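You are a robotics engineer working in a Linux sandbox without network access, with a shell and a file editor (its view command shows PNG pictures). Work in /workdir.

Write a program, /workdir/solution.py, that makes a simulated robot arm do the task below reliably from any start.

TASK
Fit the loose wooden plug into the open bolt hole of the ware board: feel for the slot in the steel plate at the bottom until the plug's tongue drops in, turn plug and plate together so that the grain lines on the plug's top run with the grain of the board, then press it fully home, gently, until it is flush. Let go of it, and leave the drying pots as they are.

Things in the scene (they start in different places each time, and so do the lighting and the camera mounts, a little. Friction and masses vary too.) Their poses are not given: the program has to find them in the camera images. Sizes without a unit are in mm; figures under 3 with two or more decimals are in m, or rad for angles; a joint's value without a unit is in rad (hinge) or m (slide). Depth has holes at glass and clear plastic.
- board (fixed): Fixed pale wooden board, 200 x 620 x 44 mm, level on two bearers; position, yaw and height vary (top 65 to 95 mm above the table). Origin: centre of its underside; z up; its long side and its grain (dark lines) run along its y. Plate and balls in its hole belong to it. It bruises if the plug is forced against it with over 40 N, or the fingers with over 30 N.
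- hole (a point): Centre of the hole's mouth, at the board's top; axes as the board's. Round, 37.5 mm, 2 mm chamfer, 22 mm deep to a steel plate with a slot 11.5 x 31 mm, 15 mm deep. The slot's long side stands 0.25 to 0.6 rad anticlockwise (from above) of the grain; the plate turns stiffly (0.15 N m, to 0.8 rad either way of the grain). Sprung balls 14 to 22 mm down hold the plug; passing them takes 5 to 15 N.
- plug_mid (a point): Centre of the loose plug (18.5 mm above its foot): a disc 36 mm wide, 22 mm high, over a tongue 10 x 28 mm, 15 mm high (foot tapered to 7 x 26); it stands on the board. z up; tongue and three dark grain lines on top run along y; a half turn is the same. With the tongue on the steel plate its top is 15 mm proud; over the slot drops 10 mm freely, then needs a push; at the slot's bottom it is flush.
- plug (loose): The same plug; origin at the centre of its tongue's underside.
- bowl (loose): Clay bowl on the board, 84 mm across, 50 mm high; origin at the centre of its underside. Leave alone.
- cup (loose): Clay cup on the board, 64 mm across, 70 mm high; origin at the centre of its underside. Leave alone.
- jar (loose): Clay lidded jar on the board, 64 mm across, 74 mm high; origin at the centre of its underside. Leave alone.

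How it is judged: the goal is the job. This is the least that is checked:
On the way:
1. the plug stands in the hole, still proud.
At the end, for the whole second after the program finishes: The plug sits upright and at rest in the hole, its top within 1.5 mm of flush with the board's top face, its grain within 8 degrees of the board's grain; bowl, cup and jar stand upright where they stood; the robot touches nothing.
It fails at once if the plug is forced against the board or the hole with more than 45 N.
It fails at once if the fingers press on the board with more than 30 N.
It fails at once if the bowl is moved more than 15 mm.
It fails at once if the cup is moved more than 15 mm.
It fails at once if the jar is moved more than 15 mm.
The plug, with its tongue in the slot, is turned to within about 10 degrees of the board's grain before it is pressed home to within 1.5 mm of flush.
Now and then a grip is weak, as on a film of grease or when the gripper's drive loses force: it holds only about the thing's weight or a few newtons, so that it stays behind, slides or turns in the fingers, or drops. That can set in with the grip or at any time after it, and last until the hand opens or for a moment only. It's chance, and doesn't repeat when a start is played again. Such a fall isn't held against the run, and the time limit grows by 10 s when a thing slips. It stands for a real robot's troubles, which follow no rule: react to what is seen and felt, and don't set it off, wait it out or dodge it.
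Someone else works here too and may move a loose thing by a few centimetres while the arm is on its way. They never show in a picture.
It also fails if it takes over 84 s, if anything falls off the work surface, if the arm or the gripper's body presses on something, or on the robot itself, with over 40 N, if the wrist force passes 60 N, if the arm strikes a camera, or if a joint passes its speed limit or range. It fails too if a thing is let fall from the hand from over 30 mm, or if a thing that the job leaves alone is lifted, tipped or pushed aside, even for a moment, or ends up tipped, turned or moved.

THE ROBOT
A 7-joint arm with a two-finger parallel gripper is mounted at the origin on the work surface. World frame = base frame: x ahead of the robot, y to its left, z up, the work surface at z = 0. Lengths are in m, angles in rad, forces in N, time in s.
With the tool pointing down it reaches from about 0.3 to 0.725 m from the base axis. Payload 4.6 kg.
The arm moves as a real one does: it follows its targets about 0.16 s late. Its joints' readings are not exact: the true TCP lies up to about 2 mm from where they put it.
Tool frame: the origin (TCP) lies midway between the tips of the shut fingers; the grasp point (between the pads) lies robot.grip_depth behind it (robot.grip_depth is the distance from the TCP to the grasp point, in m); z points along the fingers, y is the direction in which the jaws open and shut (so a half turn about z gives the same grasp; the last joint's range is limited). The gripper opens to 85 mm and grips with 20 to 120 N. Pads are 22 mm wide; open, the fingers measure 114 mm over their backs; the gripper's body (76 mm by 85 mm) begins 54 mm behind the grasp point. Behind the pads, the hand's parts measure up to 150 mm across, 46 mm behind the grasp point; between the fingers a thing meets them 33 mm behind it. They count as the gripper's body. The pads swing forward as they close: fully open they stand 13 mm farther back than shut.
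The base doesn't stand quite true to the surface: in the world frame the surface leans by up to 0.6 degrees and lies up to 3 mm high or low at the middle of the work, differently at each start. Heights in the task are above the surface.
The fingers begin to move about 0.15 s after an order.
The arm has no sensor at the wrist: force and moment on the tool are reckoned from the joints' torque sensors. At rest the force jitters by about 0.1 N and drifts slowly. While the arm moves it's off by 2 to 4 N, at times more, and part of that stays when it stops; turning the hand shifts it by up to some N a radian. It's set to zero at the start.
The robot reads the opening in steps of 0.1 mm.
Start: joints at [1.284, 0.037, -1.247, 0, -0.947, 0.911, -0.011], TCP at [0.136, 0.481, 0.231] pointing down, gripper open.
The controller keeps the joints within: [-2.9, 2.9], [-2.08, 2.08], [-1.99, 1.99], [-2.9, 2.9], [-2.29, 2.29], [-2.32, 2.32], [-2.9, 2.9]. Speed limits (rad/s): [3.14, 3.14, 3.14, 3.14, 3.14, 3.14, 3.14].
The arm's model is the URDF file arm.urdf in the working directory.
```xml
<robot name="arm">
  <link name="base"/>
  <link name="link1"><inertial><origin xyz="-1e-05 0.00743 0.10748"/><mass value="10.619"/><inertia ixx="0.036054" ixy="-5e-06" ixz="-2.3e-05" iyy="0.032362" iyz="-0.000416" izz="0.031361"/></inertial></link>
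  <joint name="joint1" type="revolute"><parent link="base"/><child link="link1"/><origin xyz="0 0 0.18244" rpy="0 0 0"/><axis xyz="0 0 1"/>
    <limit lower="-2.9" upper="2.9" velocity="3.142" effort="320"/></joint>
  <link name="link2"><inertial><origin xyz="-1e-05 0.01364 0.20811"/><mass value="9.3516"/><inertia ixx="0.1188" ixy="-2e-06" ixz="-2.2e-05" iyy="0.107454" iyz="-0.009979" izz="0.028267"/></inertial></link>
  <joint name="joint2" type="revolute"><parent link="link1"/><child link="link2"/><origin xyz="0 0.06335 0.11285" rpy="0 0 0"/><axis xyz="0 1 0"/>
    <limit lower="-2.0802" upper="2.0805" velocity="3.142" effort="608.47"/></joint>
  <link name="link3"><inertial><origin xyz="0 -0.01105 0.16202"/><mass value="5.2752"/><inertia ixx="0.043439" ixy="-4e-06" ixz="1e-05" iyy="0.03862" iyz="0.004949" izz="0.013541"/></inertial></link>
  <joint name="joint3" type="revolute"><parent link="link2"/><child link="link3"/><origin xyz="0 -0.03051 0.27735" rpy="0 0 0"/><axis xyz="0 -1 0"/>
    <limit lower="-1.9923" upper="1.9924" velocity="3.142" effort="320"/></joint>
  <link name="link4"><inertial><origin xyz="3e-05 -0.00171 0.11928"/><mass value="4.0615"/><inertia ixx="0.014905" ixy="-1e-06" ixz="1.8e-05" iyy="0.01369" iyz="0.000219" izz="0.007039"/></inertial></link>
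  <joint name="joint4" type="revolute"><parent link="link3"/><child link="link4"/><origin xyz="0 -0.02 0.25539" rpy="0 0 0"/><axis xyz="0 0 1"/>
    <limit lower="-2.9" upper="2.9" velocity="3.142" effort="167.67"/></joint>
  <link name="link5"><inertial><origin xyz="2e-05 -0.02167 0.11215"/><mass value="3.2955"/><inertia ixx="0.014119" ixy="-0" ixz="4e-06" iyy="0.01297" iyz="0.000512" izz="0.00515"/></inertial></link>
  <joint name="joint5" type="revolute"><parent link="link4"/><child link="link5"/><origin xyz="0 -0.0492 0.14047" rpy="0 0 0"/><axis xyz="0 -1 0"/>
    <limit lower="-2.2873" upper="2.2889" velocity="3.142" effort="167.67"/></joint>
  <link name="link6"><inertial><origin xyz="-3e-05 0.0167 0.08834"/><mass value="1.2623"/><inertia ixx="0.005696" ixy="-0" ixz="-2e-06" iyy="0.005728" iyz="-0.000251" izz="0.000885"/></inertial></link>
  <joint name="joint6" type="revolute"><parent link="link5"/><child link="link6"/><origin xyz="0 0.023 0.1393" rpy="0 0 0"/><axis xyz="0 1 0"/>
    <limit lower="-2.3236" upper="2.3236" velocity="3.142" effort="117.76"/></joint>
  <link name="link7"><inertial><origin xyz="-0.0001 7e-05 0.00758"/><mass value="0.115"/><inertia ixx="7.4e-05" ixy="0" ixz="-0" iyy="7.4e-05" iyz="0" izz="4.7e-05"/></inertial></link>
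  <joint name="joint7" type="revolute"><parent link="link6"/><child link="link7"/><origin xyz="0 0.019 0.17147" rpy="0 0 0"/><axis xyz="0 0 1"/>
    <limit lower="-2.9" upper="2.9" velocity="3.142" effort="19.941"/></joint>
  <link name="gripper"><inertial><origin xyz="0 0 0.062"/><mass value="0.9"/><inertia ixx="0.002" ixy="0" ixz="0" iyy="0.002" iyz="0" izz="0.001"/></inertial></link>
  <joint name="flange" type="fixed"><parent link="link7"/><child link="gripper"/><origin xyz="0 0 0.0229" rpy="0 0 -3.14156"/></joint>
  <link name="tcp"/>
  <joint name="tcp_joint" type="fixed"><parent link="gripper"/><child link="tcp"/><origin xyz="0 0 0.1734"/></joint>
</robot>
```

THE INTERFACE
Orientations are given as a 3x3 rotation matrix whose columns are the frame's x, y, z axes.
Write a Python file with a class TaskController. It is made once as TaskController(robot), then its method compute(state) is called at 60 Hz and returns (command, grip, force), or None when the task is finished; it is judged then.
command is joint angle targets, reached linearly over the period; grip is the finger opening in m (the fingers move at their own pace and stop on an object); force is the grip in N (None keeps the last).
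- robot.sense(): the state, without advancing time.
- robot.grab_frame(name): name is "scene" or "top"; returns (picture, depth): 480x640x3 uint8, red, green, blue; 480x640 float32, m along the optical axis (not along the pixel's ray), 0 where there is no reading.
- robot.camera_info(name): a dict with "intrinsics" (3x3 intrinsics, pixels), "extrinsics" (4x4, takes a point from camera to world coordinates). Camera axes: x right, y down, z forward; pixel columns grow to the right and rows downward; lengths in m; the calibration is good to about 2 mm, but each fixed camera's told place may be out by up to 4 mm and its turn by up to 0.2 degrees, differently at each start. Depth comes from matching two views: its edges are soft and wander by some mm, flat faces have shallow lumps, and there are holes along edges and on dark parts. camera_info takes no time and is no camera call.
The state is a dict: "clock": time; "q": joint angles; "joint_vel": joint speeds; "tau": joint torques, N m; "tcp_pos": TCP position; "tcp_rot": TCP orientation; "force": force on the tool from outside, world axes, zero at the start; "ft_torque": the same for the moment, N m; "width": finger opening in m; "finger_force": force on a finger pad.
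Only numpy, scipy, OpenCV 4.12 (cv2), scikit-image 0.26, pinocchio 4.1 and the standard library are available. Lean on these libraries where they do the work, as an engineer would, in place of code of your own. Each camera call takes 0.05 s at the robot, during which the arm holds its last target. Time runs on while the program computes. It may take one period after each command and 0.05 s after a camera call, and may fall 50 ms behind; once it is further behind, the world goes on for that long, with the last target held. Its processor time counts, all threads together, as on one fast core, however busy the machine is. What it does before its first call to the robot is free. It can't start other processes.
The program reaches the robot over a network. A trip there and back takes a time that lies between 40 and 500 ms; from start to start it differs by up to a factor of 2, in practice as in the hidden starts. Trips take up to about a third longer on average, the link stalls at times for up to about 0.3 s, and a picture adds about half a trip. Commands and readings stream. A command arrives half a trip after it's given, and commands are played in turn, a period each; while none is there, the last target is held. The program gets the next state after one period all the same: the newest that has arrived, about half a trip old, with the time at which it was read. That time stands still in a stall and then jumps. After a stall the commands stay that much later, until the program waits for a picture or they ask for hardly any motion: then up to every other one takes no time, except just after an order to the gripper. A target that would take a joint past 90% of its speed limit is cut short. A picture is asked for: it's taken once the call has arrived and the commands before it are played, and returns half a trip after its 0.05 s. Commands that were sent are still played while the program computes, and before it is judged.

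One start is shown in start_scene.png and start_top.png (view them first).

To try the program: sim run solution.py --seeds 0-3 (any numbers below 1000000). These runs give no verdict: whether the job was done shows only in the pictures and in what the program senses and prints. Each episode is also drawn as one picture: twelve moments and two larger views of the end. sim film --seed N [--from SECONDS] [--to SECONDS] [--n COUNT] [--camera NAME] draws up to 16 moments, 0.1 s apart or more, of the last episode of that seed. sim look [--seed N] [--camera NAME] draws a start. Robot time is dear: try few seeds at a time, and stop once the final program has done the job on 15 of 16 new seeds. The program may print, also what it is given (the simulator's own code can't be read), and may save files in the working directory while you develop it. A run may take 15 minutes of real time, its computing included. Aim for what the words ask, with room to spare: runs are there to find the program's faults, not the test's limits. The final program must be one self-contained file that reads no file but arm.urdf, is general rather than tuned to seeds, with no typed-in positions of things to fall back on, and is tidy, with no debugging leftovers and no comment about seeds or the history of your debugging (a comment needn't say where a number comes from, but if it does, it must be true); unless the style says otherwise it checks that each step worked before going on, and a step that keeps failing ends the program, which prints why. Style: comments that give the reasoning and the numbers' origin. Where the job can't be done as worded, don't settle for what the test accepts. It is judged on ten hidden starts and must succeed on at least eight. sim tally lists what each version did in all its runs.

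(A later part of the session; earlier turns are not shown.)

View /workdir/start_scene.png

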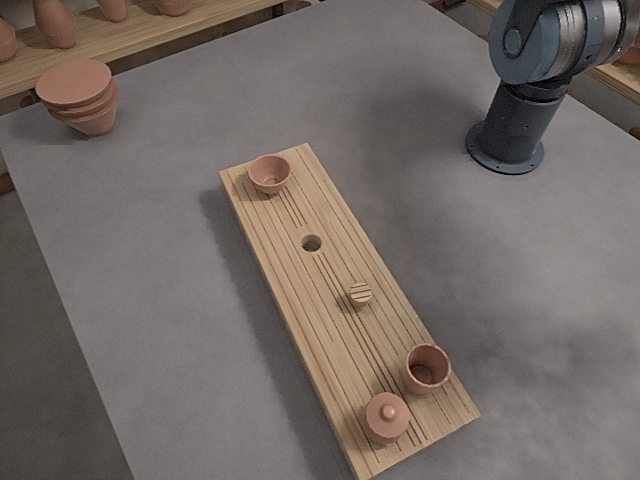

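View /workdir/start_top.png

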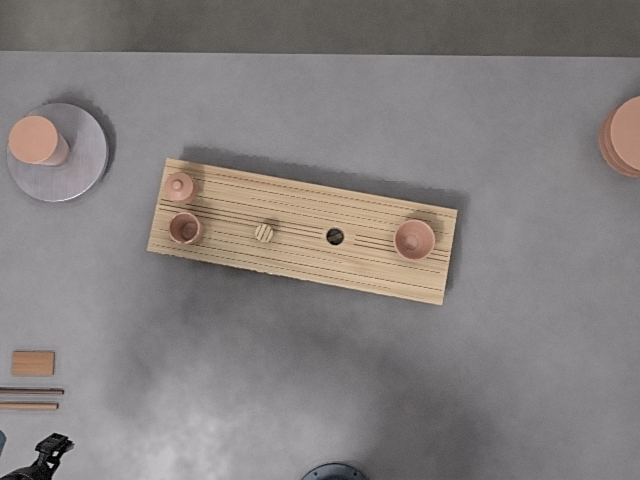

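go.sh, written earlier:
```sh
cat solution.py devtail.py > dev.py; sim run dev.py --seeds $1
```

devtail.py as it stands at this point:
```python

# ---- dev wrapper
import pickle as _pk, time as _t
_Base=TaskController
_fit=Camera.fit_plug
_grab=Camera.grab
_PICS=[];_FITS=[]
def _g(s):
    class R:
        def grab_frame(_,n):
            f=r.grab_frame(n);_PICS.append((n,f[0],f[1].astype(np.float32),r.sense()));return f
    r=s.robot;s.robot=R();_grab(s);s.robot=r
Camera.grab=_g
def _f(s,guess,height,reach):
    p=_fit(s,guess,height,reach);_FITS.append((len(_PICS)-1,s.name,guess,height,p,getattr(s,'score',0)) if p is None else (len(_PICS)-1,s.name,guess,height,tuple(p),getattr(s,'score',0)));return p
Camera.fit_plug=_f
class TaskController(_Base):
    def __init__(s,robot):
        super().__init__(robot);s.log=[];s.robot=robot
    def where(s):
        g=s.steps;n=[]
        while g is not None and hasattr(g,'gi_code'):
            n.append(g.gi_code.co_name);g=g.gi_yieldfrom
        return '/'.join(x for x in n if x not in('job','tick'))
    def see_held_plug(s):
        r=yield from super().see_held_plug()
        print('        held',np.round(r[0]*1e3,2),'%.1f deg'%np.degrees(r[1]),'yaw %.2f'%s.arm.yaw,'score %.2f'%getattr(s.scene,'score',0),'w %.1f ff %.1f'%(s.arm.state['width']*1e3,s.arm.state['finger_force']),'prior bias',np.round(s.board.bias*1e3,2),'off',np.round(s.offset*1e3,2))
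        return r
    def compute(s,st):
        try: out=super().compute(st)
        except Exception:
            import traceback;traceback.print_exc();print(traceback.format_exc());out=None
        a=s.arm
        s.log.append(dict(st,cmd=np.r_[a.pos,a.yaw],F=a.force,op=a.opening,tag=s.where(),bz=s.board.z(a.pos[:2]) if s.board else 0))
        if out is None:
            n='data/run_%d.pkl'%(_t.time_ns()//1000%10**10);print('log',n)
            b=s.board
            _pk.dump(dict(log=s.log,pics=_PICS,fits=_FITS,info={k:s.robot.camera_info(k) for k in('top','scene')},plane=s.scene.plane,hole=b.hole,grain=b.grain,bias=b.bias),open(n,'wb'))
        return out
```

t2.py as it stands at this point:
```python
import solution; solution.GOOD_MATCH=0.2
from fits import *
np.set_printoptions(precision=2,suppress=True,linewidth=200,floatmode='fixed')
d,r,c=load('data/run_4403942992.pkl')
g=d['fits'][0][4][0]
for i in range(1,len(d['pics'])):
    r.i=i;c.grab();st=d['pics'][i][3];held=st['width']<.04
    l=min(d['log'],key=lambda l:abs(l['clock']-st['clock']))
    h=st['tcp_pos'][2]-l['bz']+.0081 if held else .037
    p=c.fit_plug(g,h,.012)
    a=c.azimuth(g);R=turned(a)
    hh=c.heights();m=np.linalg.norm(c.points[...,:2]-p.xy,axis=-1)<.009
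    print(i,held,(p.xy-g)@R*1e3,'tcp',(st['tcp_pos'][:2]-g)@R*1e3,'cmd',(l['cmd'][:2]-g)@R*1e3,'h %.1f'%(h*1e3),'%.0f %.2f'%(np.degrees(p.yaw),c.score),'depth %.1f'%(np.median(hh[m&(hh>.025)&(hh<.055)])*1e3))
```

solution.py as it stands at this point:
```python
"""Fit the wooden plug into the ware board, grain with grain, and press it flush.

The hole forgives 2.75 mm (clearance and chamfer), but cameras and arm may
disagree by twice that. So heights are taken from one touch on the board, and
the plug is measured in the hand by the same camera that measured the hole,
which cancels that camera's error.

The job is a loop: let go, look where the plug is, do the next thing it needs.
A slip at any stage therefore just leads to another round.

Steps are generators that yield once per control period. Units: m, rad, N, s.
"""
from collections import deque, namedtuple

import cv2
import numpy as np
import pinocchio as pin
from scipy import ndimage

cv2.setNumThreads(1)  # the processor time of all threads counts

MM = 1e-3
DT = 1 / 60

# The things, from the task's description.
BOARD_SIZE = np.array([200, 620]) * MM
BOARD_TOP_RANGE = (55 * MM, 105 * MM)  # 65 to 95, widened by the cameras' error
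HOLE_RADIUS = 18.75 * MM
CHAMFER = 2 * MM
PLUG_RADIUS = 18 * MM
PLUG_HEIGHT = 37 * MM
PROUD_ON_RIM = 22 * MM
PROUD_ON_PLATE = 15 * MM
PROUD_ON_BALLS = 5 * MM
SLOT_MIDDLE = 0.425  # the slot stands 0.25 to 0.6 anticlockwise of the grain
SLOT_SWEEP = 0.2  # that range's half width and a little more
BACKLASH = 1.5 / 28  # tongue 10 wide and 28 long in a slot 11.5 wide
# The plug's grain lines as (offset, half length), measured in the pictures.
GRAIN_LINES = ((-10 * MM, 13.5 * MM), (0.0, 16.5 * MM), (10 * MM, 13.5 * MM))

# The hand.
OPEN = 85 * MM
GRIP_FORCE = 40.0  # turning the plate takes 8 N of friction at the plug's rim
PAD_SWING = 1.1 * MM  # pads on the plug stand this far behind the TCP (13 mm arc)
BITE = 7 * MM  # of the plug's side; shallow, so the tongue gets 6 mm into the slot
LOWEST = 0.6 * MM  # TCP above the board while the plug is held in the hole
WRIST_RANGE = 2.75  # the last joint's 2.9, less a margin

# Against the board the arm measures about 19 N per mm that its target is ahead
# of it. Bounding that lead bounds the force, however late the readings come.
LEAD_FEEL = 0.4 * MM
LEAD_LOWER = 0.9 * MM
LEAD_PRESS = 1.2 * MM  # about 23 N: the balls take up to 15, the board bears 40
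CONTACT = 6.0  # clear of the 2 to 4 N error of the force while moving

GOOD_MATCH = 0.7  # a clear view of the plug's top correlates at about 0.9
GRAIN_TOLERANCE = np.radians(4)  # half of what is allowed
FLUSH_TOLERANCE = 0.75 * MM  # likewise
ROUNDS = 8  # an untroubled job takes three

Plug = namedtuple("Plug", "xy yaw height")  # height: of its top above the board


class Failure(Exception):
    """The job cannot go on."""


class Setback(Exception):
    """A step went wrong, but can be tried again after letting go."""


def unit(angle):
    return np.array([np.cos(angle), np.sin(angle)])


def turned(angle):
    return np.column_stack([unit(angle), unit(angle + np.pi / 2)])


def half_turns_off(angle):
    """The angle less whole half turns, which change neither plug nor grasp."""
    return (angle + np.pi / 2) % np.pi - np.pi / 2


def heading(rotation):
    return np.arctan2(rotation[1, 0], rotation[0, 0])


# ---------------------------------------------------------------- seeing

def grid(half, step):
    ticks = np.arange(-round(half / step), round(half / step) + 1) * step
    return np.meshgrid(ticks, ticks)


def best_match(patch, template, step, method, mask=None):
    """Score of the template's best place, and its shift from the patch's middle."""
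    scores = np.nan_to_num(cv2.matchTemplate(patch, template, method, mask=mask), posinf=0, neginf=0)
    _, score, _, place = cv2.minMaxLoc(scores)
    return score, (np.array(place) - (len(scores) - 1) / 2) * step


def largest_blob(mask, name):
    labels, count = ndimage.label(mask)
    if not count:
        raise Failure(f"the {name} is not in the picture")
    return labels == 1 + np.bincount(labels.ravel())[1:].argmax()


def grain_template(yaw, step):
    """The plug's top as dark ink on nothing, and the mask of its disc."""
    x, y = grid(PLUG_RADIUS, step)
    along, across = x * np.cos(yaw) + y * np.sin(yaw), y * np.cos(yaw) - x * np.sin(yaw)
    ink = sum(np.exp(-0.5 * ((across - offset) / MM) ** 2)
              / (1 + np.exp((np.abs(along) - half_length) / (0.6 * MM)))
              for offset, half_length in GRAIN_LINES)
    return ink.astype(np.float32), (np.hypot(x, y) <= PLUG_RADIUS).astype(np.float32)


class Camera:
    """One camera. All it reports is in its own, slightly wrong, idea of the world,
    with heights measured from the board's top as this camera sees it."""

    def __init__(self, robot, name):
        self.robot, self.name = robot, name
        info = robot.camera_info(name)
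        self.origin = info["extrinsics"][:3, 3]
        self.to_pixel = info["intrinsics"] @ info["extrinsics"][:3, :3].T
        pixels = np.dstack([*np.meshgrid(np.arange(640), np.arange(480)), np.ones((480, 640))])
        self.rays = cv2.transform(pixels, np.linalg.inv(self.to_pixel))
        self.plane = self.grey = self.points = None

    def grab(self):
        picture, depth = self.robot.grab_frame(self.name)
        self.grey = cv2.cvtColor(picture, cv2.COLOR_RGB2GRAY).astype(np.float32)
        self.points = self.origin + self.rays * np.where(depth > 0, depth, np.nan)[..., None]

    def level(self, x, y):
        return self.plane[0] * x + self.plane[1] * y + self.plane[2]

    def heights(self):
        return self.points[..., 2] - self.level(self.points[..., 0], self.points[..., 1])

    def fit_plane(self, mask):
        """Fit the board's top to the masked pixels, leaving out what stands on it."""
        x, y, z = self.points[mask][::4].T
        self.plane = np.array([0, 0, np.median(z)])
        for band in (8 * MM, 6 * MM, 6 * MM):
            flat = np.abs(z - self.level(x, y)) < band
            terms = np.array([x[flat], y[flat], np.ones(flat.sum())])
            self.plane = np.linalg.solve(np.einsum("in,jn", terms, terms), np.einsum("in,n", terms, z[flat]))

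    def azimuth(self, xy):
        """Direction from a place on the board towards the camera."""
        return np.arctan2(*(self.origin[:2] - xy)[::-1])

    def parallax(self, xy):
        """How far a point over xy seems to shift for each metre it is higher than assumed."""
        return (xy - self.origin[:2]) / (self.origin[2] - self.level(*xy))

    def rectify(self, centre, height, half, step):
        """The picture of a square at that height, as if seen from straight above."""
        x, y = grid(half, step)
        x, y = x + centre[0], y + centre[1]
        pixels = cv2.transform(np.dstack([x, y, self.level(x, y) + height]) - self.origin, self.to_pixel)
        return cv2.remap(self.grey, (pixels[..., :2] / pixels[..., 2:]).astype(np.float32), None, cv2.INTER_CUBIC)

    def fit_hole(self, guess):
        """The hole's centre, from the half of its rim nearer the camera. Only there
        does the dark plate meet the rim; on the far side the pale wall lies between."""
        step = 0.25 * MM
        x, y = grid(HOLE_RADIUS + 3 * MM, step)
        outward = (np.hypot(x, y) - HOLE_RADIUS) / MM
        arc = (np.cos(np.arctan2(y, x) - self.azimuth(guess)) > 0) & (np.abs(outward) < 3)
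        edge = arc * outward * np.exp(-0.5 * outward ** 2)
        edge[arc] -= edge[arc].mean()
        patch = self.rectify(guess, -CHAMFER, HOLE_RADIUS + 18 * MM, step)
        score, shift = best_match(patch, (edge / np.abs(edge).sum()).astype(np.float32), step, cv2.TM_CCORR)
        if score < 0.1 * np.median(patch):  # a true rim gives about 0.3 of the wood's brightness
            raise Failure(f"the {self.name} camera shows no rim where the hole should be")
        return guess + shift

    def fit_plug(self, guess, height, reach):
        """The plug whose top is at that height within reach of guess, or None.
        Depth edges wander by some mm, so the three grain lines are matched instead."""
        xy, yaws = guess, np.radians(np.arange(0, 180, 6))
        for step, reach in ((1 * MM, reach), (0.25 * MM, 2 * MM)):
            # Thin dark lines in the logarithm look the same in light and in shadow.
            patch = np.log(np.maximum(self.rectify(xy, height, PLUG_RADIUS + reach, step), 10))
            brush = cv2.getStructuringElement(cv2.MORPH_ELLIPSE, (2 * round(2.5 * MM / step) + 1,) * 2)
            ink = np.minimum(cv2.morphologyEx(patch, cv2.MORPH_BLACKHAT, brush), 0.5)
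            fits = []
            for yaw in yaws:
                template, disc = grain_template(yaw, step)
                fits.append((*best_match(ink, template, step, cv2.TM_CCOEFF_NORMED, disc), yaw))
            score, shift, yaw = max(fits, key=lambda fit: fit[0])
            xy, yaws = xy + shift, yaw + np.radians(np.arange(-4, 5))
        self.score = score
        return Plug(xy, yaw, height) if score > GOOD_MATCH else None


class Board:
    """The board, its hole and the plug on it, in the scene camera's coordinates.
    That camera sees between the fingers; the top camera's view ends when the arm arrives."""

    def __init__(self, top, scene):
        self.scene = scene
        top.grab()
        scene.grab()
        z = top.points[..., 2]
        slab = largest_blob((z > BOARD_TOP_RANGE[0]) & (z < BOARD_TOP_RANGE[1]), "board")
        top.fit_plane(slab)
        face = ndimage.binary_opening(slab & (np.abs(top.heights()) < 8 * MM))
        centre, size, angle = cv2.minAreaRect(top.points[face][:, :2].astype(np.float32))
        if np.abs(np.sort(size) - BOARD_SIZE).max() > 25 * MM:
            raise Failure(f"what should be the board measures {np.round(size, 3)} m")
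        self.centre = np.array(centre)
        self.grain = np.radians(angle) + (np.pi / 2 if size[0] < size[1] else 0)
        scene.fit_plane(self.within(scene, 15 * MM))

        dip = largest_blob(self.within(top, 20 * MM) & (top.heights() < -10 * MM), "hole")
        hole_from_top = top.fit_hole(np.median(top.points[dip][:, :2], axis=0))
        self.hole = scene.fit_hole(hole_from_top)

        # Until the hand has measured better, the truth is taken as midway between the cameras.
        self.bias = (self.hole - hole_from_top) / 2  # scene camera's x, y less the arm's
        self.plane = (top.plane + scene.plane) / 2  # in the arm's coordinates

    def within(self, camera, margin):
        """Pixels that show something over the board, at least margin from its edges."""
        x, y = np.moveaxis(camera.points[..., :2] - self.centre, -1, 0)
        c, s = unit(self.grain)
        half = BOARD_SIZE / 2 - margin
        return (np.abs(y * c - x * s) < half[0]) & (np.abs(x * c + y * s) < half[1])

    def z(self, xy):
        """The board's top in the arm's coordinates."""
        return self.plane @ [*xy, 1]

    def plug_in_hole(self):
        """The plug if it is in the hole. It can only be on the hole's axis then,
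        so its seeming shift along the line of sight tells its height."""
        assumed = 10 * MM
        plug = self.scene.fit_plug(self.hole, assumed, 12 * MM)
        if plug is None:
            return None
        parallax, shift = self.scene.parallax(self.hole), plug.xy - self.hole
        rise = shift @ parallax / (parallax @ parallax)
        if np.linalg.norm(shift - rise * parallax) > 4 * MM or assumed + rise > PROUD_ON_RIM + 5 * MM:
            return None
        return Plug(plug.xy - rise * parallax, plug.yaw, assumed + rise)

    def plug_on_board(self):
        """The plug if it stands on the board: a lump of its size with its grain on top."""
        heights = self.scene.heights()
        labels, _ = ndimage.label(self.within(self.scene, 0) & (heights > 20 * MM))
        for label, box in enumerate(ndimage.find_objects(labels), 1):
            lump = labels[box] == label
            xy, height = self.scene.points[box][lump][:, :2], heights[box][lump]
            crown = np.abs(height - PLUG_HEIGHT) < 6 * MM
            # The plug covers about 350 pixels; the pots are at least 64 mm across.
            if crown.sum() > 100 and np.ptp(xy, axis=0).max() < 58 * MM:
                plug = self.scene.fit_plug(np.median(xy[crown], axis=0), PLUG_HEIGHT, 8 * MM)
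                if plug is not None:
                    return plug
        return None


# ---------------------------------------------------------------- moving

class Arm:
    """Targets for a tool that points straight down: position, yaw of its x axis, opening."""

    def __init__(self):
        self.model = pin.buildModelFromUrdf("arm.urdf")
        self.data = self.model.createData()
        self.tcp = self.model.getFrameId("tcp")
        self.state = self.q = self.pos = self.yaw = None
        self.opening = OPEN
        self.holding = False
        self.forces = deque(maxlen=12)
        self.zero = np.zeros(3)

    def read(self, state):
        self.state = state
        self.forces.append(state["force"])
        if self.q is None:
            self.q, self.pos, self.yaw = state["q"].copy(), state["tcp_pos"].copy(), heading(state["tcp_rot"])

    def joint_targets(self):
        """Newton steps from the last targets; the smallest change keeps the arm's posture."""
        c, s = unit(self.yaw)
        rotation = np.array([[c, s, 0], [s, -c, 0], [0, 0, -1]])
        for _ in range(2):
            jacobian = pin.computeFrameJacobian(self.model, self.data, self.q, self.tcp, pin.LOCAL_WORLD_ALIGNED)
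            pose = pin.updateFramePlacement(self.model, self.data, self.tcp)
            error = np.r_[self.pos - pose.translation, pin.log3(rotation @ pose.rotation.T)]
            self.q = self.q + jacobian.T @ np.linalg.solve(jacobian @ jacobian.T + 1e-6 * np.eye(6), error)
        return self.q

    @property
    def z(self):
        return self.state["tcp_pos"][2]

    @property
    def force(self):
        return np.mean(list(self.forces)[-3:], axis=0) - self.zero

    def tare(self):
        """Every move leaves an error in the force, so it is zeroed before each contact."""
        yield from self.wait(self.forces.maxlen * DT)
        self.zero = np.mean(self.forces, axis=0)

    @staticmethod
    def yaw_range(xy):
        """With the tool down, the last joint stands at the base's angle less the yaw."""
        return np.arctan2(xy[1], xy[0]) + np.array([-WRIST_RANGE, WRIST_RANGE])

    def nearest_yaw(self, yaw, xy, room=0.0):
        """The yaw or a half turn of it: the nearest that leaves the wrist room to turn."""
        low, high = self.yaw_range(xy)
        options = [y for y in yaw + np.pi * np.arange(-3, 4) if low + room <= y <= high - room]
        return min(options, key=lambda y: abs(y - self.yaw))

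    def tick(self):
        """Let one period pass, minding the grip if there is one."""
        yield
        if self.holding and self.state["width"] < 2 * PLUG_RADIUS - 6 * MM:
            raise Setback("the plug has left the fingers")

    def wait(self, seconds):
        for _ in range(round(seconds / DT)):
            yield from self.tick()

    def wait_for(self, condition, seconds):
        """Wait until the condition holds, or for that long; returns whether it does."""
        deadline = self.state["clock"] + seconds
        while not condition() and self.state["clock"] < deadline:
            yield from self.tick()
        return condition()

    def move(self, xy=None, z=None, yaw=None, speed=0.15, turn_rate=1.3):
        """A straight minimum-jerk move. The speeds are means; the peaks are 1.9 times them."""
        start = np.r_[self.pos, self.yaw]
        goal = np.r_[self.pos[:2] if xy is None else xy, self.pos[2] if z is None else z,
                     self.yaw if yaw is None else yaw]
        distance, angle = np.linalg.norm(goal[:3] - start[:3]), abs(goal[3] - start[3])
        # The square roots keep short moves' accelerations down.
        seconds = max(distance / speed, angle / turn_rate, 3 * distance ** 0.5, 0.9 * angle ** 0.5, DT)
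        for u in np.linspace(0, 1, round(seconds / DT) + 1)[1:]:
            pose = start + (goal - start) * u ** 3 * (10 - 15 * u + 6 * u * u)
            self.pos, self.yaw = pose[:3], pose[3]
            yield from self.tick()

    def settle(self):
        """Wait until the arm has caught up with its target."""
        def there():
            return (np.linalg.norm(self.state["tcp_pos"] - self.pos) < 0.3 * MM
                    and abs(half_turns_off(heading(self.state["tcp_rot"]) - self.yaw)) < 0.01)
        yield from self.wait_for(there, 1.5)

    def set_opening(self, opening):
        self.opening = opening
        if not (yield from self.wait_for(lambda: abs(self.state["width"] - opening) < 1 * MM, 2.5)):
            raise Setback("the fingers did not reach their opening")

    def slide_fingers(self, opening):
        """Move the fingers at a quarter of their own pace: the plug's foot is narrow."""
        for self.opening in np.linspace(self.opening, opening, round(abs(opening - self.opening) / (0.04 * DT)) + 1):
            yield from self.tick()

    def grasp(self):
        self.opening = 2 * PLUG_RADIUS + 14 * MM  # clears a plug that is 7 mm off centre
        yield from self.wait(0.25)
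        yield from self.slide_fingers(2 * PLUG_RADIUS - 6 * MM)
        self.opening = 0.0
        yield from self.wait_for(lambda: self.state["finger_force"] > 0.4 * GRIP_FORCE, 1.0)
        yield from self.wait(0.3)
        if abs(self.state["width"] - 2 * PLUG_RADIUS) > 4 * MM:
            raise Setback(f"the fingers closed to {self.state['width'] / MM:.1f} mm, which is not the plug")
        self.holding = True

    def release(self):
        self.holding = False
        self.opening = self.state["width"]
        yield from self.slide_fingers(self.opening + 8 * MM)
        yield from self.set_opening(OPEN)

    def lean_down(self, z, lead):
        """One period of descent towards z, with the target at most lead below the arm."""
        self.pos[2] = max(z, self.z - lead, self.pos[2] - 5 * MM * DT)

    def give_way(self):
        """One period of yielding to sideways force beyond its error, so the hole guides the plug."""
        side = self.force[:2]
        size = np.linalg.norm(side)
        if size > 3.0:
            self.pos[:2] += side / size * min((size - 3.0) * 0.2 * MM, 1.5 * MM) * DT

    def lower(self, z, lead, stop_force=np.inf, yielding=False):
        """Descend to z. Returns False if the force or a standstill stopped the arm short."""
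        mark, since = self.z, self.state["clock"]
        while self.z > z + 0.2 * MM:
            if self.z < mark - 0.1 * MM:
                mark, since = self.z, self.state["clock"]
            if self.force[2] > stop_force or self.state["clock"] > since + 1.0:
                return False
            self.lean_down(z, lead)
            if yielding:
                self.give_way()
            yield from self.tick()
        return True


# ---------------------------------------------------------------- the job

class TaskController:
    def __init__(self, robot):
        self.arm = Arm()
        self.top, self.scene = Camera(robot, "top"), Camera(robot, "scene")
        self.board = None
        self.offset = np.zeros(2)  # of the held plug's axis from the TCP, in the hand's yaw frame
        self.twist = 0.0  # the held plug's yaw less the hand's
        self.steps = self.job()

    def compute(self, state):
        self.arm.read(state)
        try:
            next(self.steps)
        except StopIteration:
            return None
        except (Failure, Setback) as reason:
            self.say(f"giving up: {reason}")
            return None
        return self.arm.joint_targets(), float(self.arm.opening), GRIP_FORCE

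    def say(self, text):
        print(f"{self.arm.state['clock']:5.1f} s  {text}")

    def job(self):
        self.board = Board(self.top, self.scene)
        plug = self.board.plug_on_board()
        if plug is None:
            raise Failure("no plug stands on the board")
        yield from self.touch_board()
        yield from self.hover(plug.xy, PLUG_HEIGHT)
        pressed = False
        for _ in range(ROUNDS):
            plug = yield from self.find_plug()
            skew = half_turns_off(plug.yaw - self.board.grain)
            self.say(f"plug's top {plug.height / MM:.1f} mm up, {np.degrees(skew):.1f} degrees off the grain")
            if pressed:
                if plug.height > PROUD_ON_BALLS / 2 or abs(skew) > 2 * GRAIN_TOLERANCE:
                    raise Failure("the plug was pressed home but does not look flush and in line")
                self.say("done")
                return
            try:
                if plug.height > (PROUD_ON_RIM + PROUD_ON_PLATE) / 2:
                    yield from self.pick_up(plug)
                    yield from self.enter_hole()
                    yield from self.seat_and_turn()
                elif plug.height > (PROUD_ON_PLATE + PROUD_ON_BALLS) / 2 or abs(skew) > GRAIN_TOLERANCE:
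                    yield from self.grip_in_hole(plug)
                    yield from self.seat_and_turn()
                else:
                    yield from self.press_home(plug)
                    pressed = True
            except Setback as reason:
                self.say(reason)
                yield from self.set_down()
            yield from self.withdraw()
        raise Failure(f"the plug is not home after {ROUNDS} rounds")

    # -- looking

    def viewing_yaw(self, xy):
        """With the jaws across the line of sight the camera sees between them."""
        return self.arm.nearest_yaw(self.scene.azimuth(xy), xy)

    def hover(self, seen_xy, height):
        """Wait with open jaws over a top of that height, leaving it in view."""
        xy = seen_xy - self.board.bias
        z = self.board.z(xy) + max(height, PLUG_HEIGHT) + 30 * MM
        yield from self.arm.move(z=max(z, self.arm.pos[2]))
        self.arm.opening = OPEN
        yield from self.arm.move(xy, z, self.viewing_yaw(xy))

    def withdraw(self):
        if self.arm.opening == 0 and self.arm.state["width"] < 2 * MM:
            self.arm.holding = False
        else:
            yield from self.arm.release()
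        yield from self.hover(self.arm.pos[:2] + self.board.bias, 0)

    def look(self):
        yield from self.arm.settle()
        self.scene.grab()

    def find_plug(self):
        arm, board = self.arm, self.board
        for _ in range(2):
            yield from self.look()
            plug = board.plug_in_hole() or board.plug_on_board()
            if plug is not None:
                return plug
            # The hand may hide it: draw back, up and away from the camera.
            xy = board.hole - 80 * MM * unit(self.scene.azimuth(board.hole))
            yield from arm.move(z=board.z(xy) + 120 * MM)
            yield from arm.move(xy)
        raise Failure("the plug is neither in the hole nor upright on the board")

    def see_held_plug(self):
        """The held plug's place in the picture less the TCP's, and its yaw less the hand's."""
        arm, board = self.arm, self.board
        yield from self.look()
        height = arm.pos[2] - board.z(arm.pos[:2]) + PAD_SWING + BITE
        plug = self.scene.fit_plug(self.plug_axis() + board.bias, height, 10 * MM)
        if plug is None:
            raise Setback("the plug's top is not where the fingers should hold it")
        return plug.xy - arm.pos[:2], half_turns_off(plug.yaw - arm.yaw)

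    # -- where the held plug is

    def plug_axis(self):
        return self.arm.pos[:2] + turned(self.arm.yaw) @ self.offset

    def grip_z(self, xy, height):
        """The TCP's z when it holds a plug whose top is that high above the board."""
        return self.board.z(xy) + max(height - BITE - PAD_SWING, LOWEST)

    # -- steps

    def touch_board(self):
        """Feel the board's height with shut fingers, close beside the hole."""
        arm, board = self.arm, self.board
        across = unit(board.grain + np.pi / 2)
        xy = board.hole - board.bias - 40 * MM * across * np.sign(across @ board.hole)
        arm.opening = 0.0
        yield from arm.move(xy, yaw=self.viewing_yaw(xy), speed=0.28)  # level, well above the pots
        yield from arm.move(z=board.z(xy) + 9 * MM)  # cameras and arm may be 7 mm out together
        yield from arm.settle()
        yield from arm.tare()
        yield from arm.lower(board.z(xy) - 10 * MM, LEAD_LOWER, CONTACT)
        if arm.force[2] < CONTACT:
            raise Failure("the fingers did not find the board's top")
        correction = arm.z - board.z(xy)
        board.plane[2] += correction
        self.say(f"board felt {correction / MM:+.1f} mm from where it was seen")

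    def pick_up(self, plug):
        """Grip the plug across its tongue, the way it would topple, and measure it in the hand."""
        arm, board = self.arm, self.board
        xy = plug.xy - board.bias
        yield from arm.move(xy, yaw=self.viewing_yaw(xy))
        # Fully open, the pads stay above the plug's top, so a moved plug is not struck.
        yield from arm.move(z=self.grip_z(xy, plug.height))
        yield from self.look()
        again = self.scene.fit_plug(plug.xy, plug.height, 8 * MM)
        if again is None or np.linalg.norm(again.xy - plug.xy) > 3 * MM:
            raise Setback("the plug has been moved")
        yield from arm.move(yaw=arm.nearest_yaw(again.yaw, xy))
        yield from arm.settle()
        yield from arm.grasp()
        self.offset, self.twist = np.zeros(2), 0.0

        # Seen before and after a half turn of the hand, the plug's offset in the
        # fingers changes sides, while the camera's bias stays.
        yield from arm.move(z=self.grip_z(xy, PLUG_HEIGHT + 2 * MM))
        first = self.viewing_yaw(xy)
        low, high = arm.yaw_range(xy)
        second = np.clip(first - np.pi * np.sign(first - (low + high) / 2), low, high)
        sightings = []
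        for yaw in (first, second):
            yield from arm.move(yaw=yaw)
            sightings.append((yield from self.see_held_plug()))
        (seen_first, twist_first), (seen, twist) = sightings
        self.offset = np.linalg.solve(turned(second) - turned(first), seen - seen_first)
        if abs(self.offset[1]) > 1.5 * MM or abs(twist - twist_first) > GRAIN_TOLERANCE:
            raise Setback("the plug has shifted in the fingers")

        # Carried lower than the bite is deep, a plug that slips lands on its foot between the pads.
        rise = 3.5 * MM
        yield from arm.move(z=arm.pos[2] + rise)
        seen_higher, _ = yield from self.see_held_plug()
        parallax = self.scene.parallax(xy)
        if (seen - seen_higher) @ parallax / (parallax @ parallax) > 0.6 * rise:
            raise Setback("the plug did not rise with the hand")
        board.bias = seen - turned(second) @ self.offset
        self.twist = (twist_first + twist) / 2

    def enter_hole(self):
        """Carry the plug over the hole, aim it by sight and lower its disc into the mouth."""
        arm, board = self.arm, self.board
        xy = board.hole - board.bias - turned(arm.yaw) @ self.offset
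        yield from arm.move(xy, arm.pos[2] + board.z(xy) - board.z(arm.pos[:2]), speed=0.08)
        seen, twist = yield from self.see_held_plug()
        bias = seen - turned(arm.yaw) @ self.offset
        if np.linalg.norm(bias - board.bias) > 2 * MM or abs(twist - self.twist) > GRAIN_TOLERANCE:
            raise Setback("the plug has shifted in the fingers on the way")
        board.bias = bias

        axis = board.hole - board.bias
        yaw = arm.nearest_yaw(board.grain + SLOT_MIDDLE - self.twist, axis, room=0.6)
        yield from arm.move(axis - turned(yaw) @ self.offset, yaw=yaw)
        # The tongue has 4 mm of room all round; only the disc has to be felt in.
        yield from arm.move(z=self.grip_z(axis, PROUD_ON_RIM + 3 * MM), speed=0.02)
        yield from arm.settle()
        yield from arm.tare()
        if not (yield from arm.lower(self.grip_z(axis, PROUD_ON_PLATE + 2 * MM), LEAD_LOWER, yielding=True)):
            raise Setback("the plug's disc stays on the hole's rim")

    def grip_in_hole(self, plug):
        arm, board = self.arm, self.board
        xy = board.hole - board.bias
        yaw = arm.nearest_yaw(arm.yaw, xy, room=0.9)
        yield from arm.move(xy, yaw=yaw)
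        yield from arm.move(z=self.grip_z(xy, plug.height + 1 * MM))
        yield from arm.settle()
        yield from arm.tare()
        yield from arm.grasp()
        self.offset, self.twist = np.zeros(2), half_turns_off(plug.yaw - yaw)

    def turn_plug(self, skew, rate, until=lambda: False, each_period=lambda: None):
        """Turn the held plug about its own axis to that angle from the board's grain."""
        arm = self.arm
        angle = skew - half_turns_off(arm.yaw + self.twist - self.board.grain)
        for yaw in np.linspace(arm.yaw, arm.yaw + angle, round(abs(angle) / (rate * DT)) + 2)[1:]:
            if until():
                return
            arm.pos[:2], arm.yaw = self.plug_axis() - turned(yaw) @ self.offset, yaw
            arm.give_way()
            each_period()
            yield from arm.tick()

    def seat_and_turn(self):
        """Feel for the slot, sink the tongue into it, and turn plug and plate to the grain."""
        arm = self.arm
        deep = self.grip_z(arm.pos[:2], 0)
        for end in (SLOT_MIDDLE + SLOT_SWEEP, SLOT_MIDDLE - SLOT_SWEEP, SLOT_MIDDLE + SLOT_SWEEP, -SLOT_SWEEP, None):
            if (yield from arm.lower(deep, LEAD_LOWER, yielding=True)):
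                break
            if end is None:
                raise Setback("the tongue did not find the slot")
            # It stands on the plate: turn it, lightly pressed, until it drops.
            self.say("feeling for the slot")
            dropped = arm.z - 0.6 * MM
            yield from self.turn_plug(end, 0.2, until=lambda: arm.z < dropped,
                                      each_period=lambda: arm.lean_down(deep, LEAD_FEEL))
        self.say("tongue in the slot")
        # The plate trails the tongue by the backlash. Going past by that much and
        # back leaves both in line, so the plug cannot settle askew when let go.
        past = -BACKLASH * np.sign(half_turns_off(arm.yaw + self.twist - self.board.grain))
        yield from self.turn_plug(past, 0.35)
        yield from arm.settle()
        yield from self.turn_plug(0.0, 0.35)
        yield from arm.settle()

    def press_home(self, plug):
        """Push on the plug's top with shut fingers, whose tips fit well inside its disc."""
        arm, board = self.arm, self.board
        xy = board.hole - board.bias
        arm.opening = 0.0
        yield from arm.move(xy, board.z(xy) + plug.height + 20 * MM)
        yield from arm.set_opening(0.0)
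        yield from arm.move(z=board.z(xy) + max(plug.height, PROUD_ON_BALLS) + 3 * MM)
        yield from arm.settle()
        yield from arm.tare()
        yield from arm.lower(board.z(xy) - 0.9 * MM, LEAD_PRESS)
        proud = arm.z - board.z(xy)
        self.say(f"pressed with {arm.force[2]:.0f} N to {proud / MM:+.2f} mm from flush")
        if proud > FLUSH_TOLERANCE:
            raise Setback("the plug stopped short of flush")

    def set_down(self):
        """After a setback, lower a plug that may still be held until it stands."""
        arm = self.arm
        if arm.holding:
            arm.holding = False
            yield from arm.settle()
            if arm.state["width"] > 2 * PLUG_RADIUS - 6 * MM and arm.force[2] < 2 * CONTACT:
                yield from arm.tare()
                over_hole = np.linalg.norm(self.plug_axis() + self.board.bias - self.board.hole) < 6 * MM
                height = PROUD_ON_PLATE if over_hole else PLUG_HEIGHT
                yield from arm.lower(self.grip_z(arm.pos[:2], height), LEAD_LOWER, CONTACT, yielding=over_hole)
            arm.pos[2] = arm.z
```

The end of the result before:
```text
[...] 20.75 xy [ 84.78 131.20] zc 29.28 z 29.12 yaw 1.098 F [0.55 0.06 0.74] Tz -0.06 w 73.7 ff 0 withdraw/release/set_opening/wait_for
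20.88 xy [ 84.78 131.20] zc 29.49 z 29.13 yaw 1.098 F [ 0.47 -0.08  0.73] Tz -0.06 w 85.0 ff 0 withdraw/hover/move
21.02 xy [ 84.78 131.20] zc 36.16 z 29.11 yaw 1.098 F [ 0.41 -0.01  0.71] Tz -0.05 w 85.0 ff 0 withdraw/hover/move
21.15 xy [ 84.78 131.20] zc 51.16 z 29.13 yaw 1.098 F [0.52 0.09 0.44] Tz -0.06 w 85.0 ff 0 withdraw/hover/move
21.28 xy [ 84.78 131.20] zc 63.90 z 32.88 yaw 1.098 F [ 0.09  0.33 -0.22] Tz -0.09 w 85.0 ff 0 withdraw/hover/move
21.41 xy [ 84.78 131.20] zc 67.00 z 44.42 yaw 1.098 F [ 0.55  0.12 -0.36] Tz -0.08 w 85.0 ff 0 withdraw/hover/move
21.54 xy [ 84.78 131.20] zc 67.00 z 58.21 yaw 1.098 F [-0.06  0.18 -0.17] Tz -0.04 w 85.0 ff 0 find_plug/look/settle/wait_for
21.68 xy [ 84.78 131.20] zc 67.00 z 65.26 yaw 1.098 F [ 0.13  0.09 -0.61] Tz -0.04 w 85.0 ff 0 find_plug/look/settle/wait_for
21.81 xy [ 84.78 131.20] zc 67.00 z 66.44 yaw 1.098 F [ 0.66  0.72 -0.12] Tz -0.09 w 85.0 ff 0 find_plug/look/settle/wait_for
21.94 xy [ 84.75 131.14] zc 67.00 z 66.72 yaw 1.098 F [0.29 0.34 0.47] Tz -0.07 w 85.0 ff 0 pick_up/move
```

```bash
cd /workdir; python - <<'E'
import re
s=open('solution.py').read()
def rep(a,b):
    global s
    assert s.count(a)==1,(s.count(a),a)
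    s=s.replace(a,b)
def between(a,b,new):
    global s
    i=s.index(a);j=s.index(b,i)
    s=s[:i]+new+s[j:]
rep("GRIP_FORCE = 40.0","GRIP_FORCE = 30.0")
between("PAD_SWING =","WRIST_RANGE","""PAD_SWING = 0.7 * MM  # the pads' tips stand this far behind the TCP when they grip the plug
BITE = 7 * MM  # of the plug's side; shallow, so the tongue gets 6 mm into the slot
CLAMP_SINK = 0.4 * MM  # the pads swing on by this much as they clamp (measured)
LOWEST = 1.2 * MM  # TCP above the board while the plug is held in the hole
LIFT = 4.5 * MM  # less than the bite: a plug that slips lands on its foot between the pads
""")
between("GOOD_MATCH =","GRAIN_TOL","""CLEAR_MATCH = 0.7  # in plain view the plug's top correlates at about 0.9,
SHADED_MATCH = 0.45  # in the fingers' shadow at about 0.65
""")
between("def best_match","def largest_blob",'''def peak(scores, step):
    """The best score of a square map, and its shift from the map's middle."""
    _, score, _, place = cv2.minMaxLoc(scores)
    return score, (np.array(place) - (len(scores) - 1) / 2) * step


def correlate(patch, template):
    return cv2.matchTemplate(patch, template.astype(np.float32), cv2.TM_CCORR)


''')
between("def grain_template","class Camera",'''class GrainMatcher:
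    """Normalised correlation with the plug's three lines, at every whole degree."""

    def __init__(self, step):
        self.step = step
        self.brush = cv2.getStructuringElement(cv2.MORPH_ELLIPSE, (2 * round(2.5 * MM / step) + 1,) * 2)
        x, y = grid(PLUG_RADIUS, step)
        self.disc = np.hypot(x, y) <= PLUG_RADIUS
        self.templates = []
        for c, s in unit(np.radians(np.arange(180))).T:
            along, across = x * c + y * s, y * c - x * s
            ink = sum(np.exp(-0.5 * ((across - offset) / MM) ** 2)
                      / (1 + np.exp((np.abs(along) - half_length) / (0.6 * MM)))
                      for offset, half_length in GRAIN_LINES)
            ink = (ink - ink[self.disc].mean()) * self.disc
            self.templates.append(ink / np.sqrt((ink ** 2).sum()))

    def match(self, patch, degrees):
        """The best (score, shift, degree) among those angles."""
        # In the logarithm, a dark line is about as deep in shadow as in the light.
        ink = cv2.morphologyEx(np.log(np.maximum(patch, 10)), cv2.MORPH_BLACKHAT, self.brush)
        ink = np.minimum(ink, 0.5)
        variance = correlate(ink ** 2, self.disc) - correlate(ink, self.disc) ** 2 / self.disc.sum()
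        spread = np.sqrt(np.maximum(variance, 1e-3))
        fits = [(*peak(correlate(ink, self.templates[d % 180]) / spread, self.step), d) for d in degrees]
        return max(fits, key=lambda fit: fit[0])


COARSE, FINE = GrainMatcher(1 * MM), GrainMatcher(0.25 * MM)


''')
rep("best_match(patch, (edge / np.abs(edge).sum()).astype(np.float32), step, cv2.TM_CCORR)","peak(correlate(patch, edge / np.abs(edge).sum()), step)")
between("    def fit_plug","class Board",'''    def fit_plug(self, guess, height, reach, least=CLEAR_MATCH):
        """The plug whose top is at that height within reach of guess, or None.
        Depth edges wander by some mm, so the grain lines are matched instead."""
        patch = self.rectify(guess, height, PLUG_RADIUS + reach, COARSE.step)
        _, shift, degree = COARSE.match(patch, range(0, 180, 6))
        patch = self.rectify(guess + shift, height, PLUG_RADIUS + 2 * MM, FINE.step)
        score, fine_shift, degree = FINE.match(patch, range(degree - 4, degree + 5))
        self.score = score
        return Plug(guess + shift + fine_shift, np.radians(degree), height) if score > least else None

    def height_at(self, xy):
        """Height of a plug's top around xy, from its middle (good to 0.6 mm), or NaN."""
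        points = self.points[np.hypot(self.points[..., 0] - xy[0], self.points[..., 1] - xy[1]) < PLUG_RADIUS / 2]
        heights = points[:, 2] - self.level(points[:, 0], points[:, 1])
        heights = heights[heights < PLUG_HEIGHT + 15 * MM]  # what is higher is the hand
        return np.median(heights) if len(heights) >= 20 else np.nan


''')
between("    def plug_in_hole","    def plug_on_board",'''    def plug_in_hole(self):
        """The plug if it is in the hole, be it flush or still on the rim."""
        height = self.scene.height_at(self.hole)
        if not -4 * MM < height < PROUD_ON_RIM + 6 * MM:
            return None
        return self.scene.fit_plug(self.hole, height, 8 * MM)

''')
between("    def lower(self","# ------",'''    def lower(self, z, lead, stop_force=np.inf, yielding=False):
        """Descend to z. Returns False if the force or a standstill stopped the arm short."""
        mark, since = self.z, self.state["clock"]
        while self.z > z + 0.2 * MM:
            if self.z < mark - 0.1 * MM:
                mark, since = self.z, self.state["clock"]
            # Without a force, a standstill of a second may be just the joints sticking.
            patience = 0.6 if self.force[2] > CONTACT else 2.5
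            if self.force[2] > stop_force or self.state["clock"] > since + patience:
                return False
            self.lean_down(z, lead)
            if yielding:
                self.give_way()
            yield from self.tick()
        return True


''')
between("        height = arm.pos[2] - board.z","    # -- where",'''        tcp = arm.state["tcp_pos"]
        height = tcp[2] - board.z(tcp[:2]) + PAD_SWING + BITE
        plug = self.scene.fit_plug(self.plug_axis() + board.bias, height, 8 * MM, SHADED_MATCH)
        if plug is None:
            raise Setback("the plug's top is not where the fingers should hold it")
        self.dh = self.scene.height_at(plug.xy) - height
        if self.scene.height_at(plug.xy) < height - 2.5 * MM:
            raise Setback("the plug has slid down in the fingers")
        return plug.xy - tcp[:2], half_turns_off(plug.yaw - arm.yaw)

''')
rep("yield from arm.move(z=self.grip_z(xy, plug.height))","yield from arm.move(z=self.grip_z(xy, plug.height - CLAMP_SINK))".replace("- CLAMP","+ 0 * CLAMP").replace(" + 0 * CLAMP_SINK",""))
rep("CLAMP_SINK = 0.4 * MM  # the pads swing on by this much as they clamp (measured)\n","")
rep("PLUG_HEIGHT + 2 * MM))\n        first","PLUG_HEIGHT + LIFT))\n        first")
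between("\n        # Carried lower","        board.bias = seen -","")
open('solution.py','w').write(s)
d=open('devtail.py').read()
d=d.replace("def _f(s,guess,height,reach):\n    p=_fit(s,guess,height,reach)","def _f(s,guess,height,*a):\n    p=_fit(s,guess,height,*a)").replace("'w %.1f ff","'dh %.1f'%(s.dh*1e3),'w %.1f ff")
open('devtail.py','w').write(d)
E
sed -i 's/c.fit_plug(g,h,.012)/c.fit_plug(g,h,.012,.2)/' t2.py; time python t2.py | head -8; sh go.sh 0,2-4
```

```text
1 False [0.00 0.00] tcp [171.56 646.24] cmd [171.44 646.21] h 37.0 107 0.95 depth 36.5
2 False [0.00 0.00] tcp [ 1.87 -3.22] cmd [ 1.93 -3.24] h 37.0 107 0.94 depth 38.1
3 False [0.00 0.00] tcp [ 1.95 -3.31] cmd [ 1.83 -3.36] h 37.0 107 0.94 depth 37.1
4 True [0.44 0.23] tcp [ 1.88 -3.37] cmd [ 1.83 -3.36] h 39.0 63 0.61 depth 39.1
5 False [-0.78 -0.13] tcp [ 1.85 -3.31] cmd [ 1.77 -3.36] h 37.0 63 0.95 depth 37.1
6 False [-0.78 -0.13] tcp [ 1.54 -3.42] cmd [ 1.54 -3.39] h 37.0 63 0.92 depth 37.0
7 True [-0.12  0.22] tcp [ 1.53 -3.43] cmd [ 1.54 -3.39] h 39.0 63 0.64 depth 37.9
8 False [-0.78 -0.13] tcp [ 1.56 -3.36] cmd [ 1.49 -3.38] h 37.0 63 0.94 depth 36.8
seed 0: stopped at 94.01 s: out of time (94.01 s, 0.77 s of it while the program computed)
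  peaks (forces smoothed over 0.04 s; joint_speed as a share of its limit): {'wrist_N': 20.22, 'joint_speed': 0.76}
  printed:
      9.1 s  board felt -1.3 mm from where it was seen
     11.7 s  plug's top 37.0 mm up, 39.3 degrees off the grain
            held [-4.67 -1.03] 0.2 deg yaw 1.10 score 0.59 dh 0.1 w 33.8 ff 29.8 prior bias [-3.62 -0.25] off [0. 0.]
            held [-3.64  1.72] -1.8 deg yaw -2.04 score 0.63 dh -0.8 w 33.8 ff 29.9 prior bias [-3.62 -0.25] off [0. 0.]
     23.0 s  the plug has slid down in the fingers
     36.0 s  plug's top 14.8 mm up, -4.7 degrees off the grain
     42.6 s  feeling for the slot
     45.5 s  tongue in the slot
     48.7 s  plug's top 10.4 mm up, 12.3 degrees off the grain
     54.4 s  feeling for the slot
     57.4 s  feeling for the slot
     60.0 s  feeling for the slot
     62.7 s  feeling for the slot
     68.3 s  the tongue did not find the slot
     72.3 s  plug's top 10.8 mm up, -7.7 degrees off the grain
     79.2 s  feeling for the slot
     84.1 s  feeling for the slot
     87.2 s  feeling for the slot
     89.8 s  feeling for the slot
seed 2: ran (45.35 s, 0.7 s of it while the program computed)
  peaks (forces smoothed over 0.04 s; joint_speed as a share of its limit): {'wrist_N': 16.84, 'joint_speed': 0.76}
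  printed:
      8.7 s  board felt -0.5 mm from where it was seen
     11.1 s  plug's top 37.0 mm up, -76.3 degrees off the grain
            held [-3.15  1.51] -0.6 deg yaw 0.95 score 0.83 dh -0.4 w 33.8 ff 29.8 prior bias [-3.88  0.25] off [0. 0.]
            held [-2.38  2.47] -0.6 deg yaw -2.19 score 0.82 dh 0.9 w 33.8 ff 29.9 prior bias [-3.88  0.25] off [0. 0.]
            held [-2.5  2.7] -0.6 deg yaw -2.19 score 0.88 dh -0.8 w 33.8 ff 29.9 prior bias [-2.77  1.99] off [-0.62  0.04]
     31.5 s  tongue in the slot
     36.4 s  plug's top 6.4 mm up, 1.7 degrees off the grain
     42.2 s  pressed with 14 N to -0.07 mm from flush
     43.5 s  plug's top 0.7 mm up, 1.7 degrees off the grain
     43.5 s  done
    log data/run_4623390177.pkl
seed 3: ran (59.42 s, 0.89 s of it while the program computed)
  peaks (forces smoothed over 0.04 s; joint_speed as a share of its limit): {'wrist_N': 17.6, 'joint_speed': 0.76}
  printed:
      8.9 s  board felt -1.9 mm from where it was seen
     11.2 s  plug's top 37.0 mm up, -57.9 degrees off the grain
            held [-0.03  1.27] -0.3 deg yaw 0.84 score 0.90 dh -2.2 w 33.8 ff 29.9 prior bias [0.   1.75] off [0. 0.]
            held [0.5  1.71] -0.3 deg yaw -2.30 score 0.91 dh -1.7 w 33.8 ff 29.9 prior bias [0.   1.75] off [0. 0.]
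     20.9 s  the plug has slid down in the fingers
     32.9 s  plug's top 14.5 mm up, -45.9 degrees off the grain
     38.8 s  feeling for the slot
     46.0 s  feeling for the slot
     47.2 s  tongue in the slot
     51.5 s  plug's top 3.8 mm up, -0.9 degrees off the grain
     56.4 s  pressed with 17 N to -0.00 mm from flush
     57.7 s  plug's top -1.1 mm up, 0.1 degrees off the grain
     57.7 s  done
    log data/run_4640360961.pkl
seed 4: ran (50.73 s, 0.87 s of it while the program computed)
  peaks (forces smoothed over 0.04 s; joint_speed as a share of its limit): {'wrist_N': 17.84, 'joint_speed': 0.76}
  printed:
      7.4 s  board felt +1.9 mm from where it was seen
      9.8 s  plug's top 37.0 mm up, -55.8 degrees off the grain
            held [-1.24  3.27] -0.1 deg yaw 1.03 score 0.72 dh 0.4 w 34.4 ff 19.3 prior bias [0.25 0.75] off [0. 0.]
            held [-4.5  -2.78] 0.9 deg yaw -2.11 score 0.75 dh 0.2 w 34.4 ff 19.3 prior bias [0.25 0.75] off [0. 0.]
            held [-4.6  -3.05] 0.9 deg yaw -2.11 score 0.73 dh -1.1 w 34.4 ff 19.3 prior bias [-2.87  0.25] off [3.43 0.15]
     27.6 s  tongue in the slot
     32.2 s  plug's top 5.8 mm up, 14.2 degrees off the grain
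     37.8 s  tongue in the slot
     42.9 s  plug's top 5.0 mm up, 0.2 degrees off the grain
     47.8 s  pressed with 17 N to +0.01 mm from flush
     49.0 s  plug's top 2.0 mm up, 0.2 degrees off the grain
     49.0 s  done
    log data/run_4644302916.pkl
seed 0 drawn, picture: /workdir/pics/film_14_0.png
seed 2 drawn, picture: /workdir/pics/film_14_2.png
seed 3 drawn, picture: /workdir/pics/film_14_3.png
seed 4 drawn, picture: /workdir/pics/film_14_4.png
4 run

real	0m5.021s
user	0m5.171s
sys	0m0.529s
```

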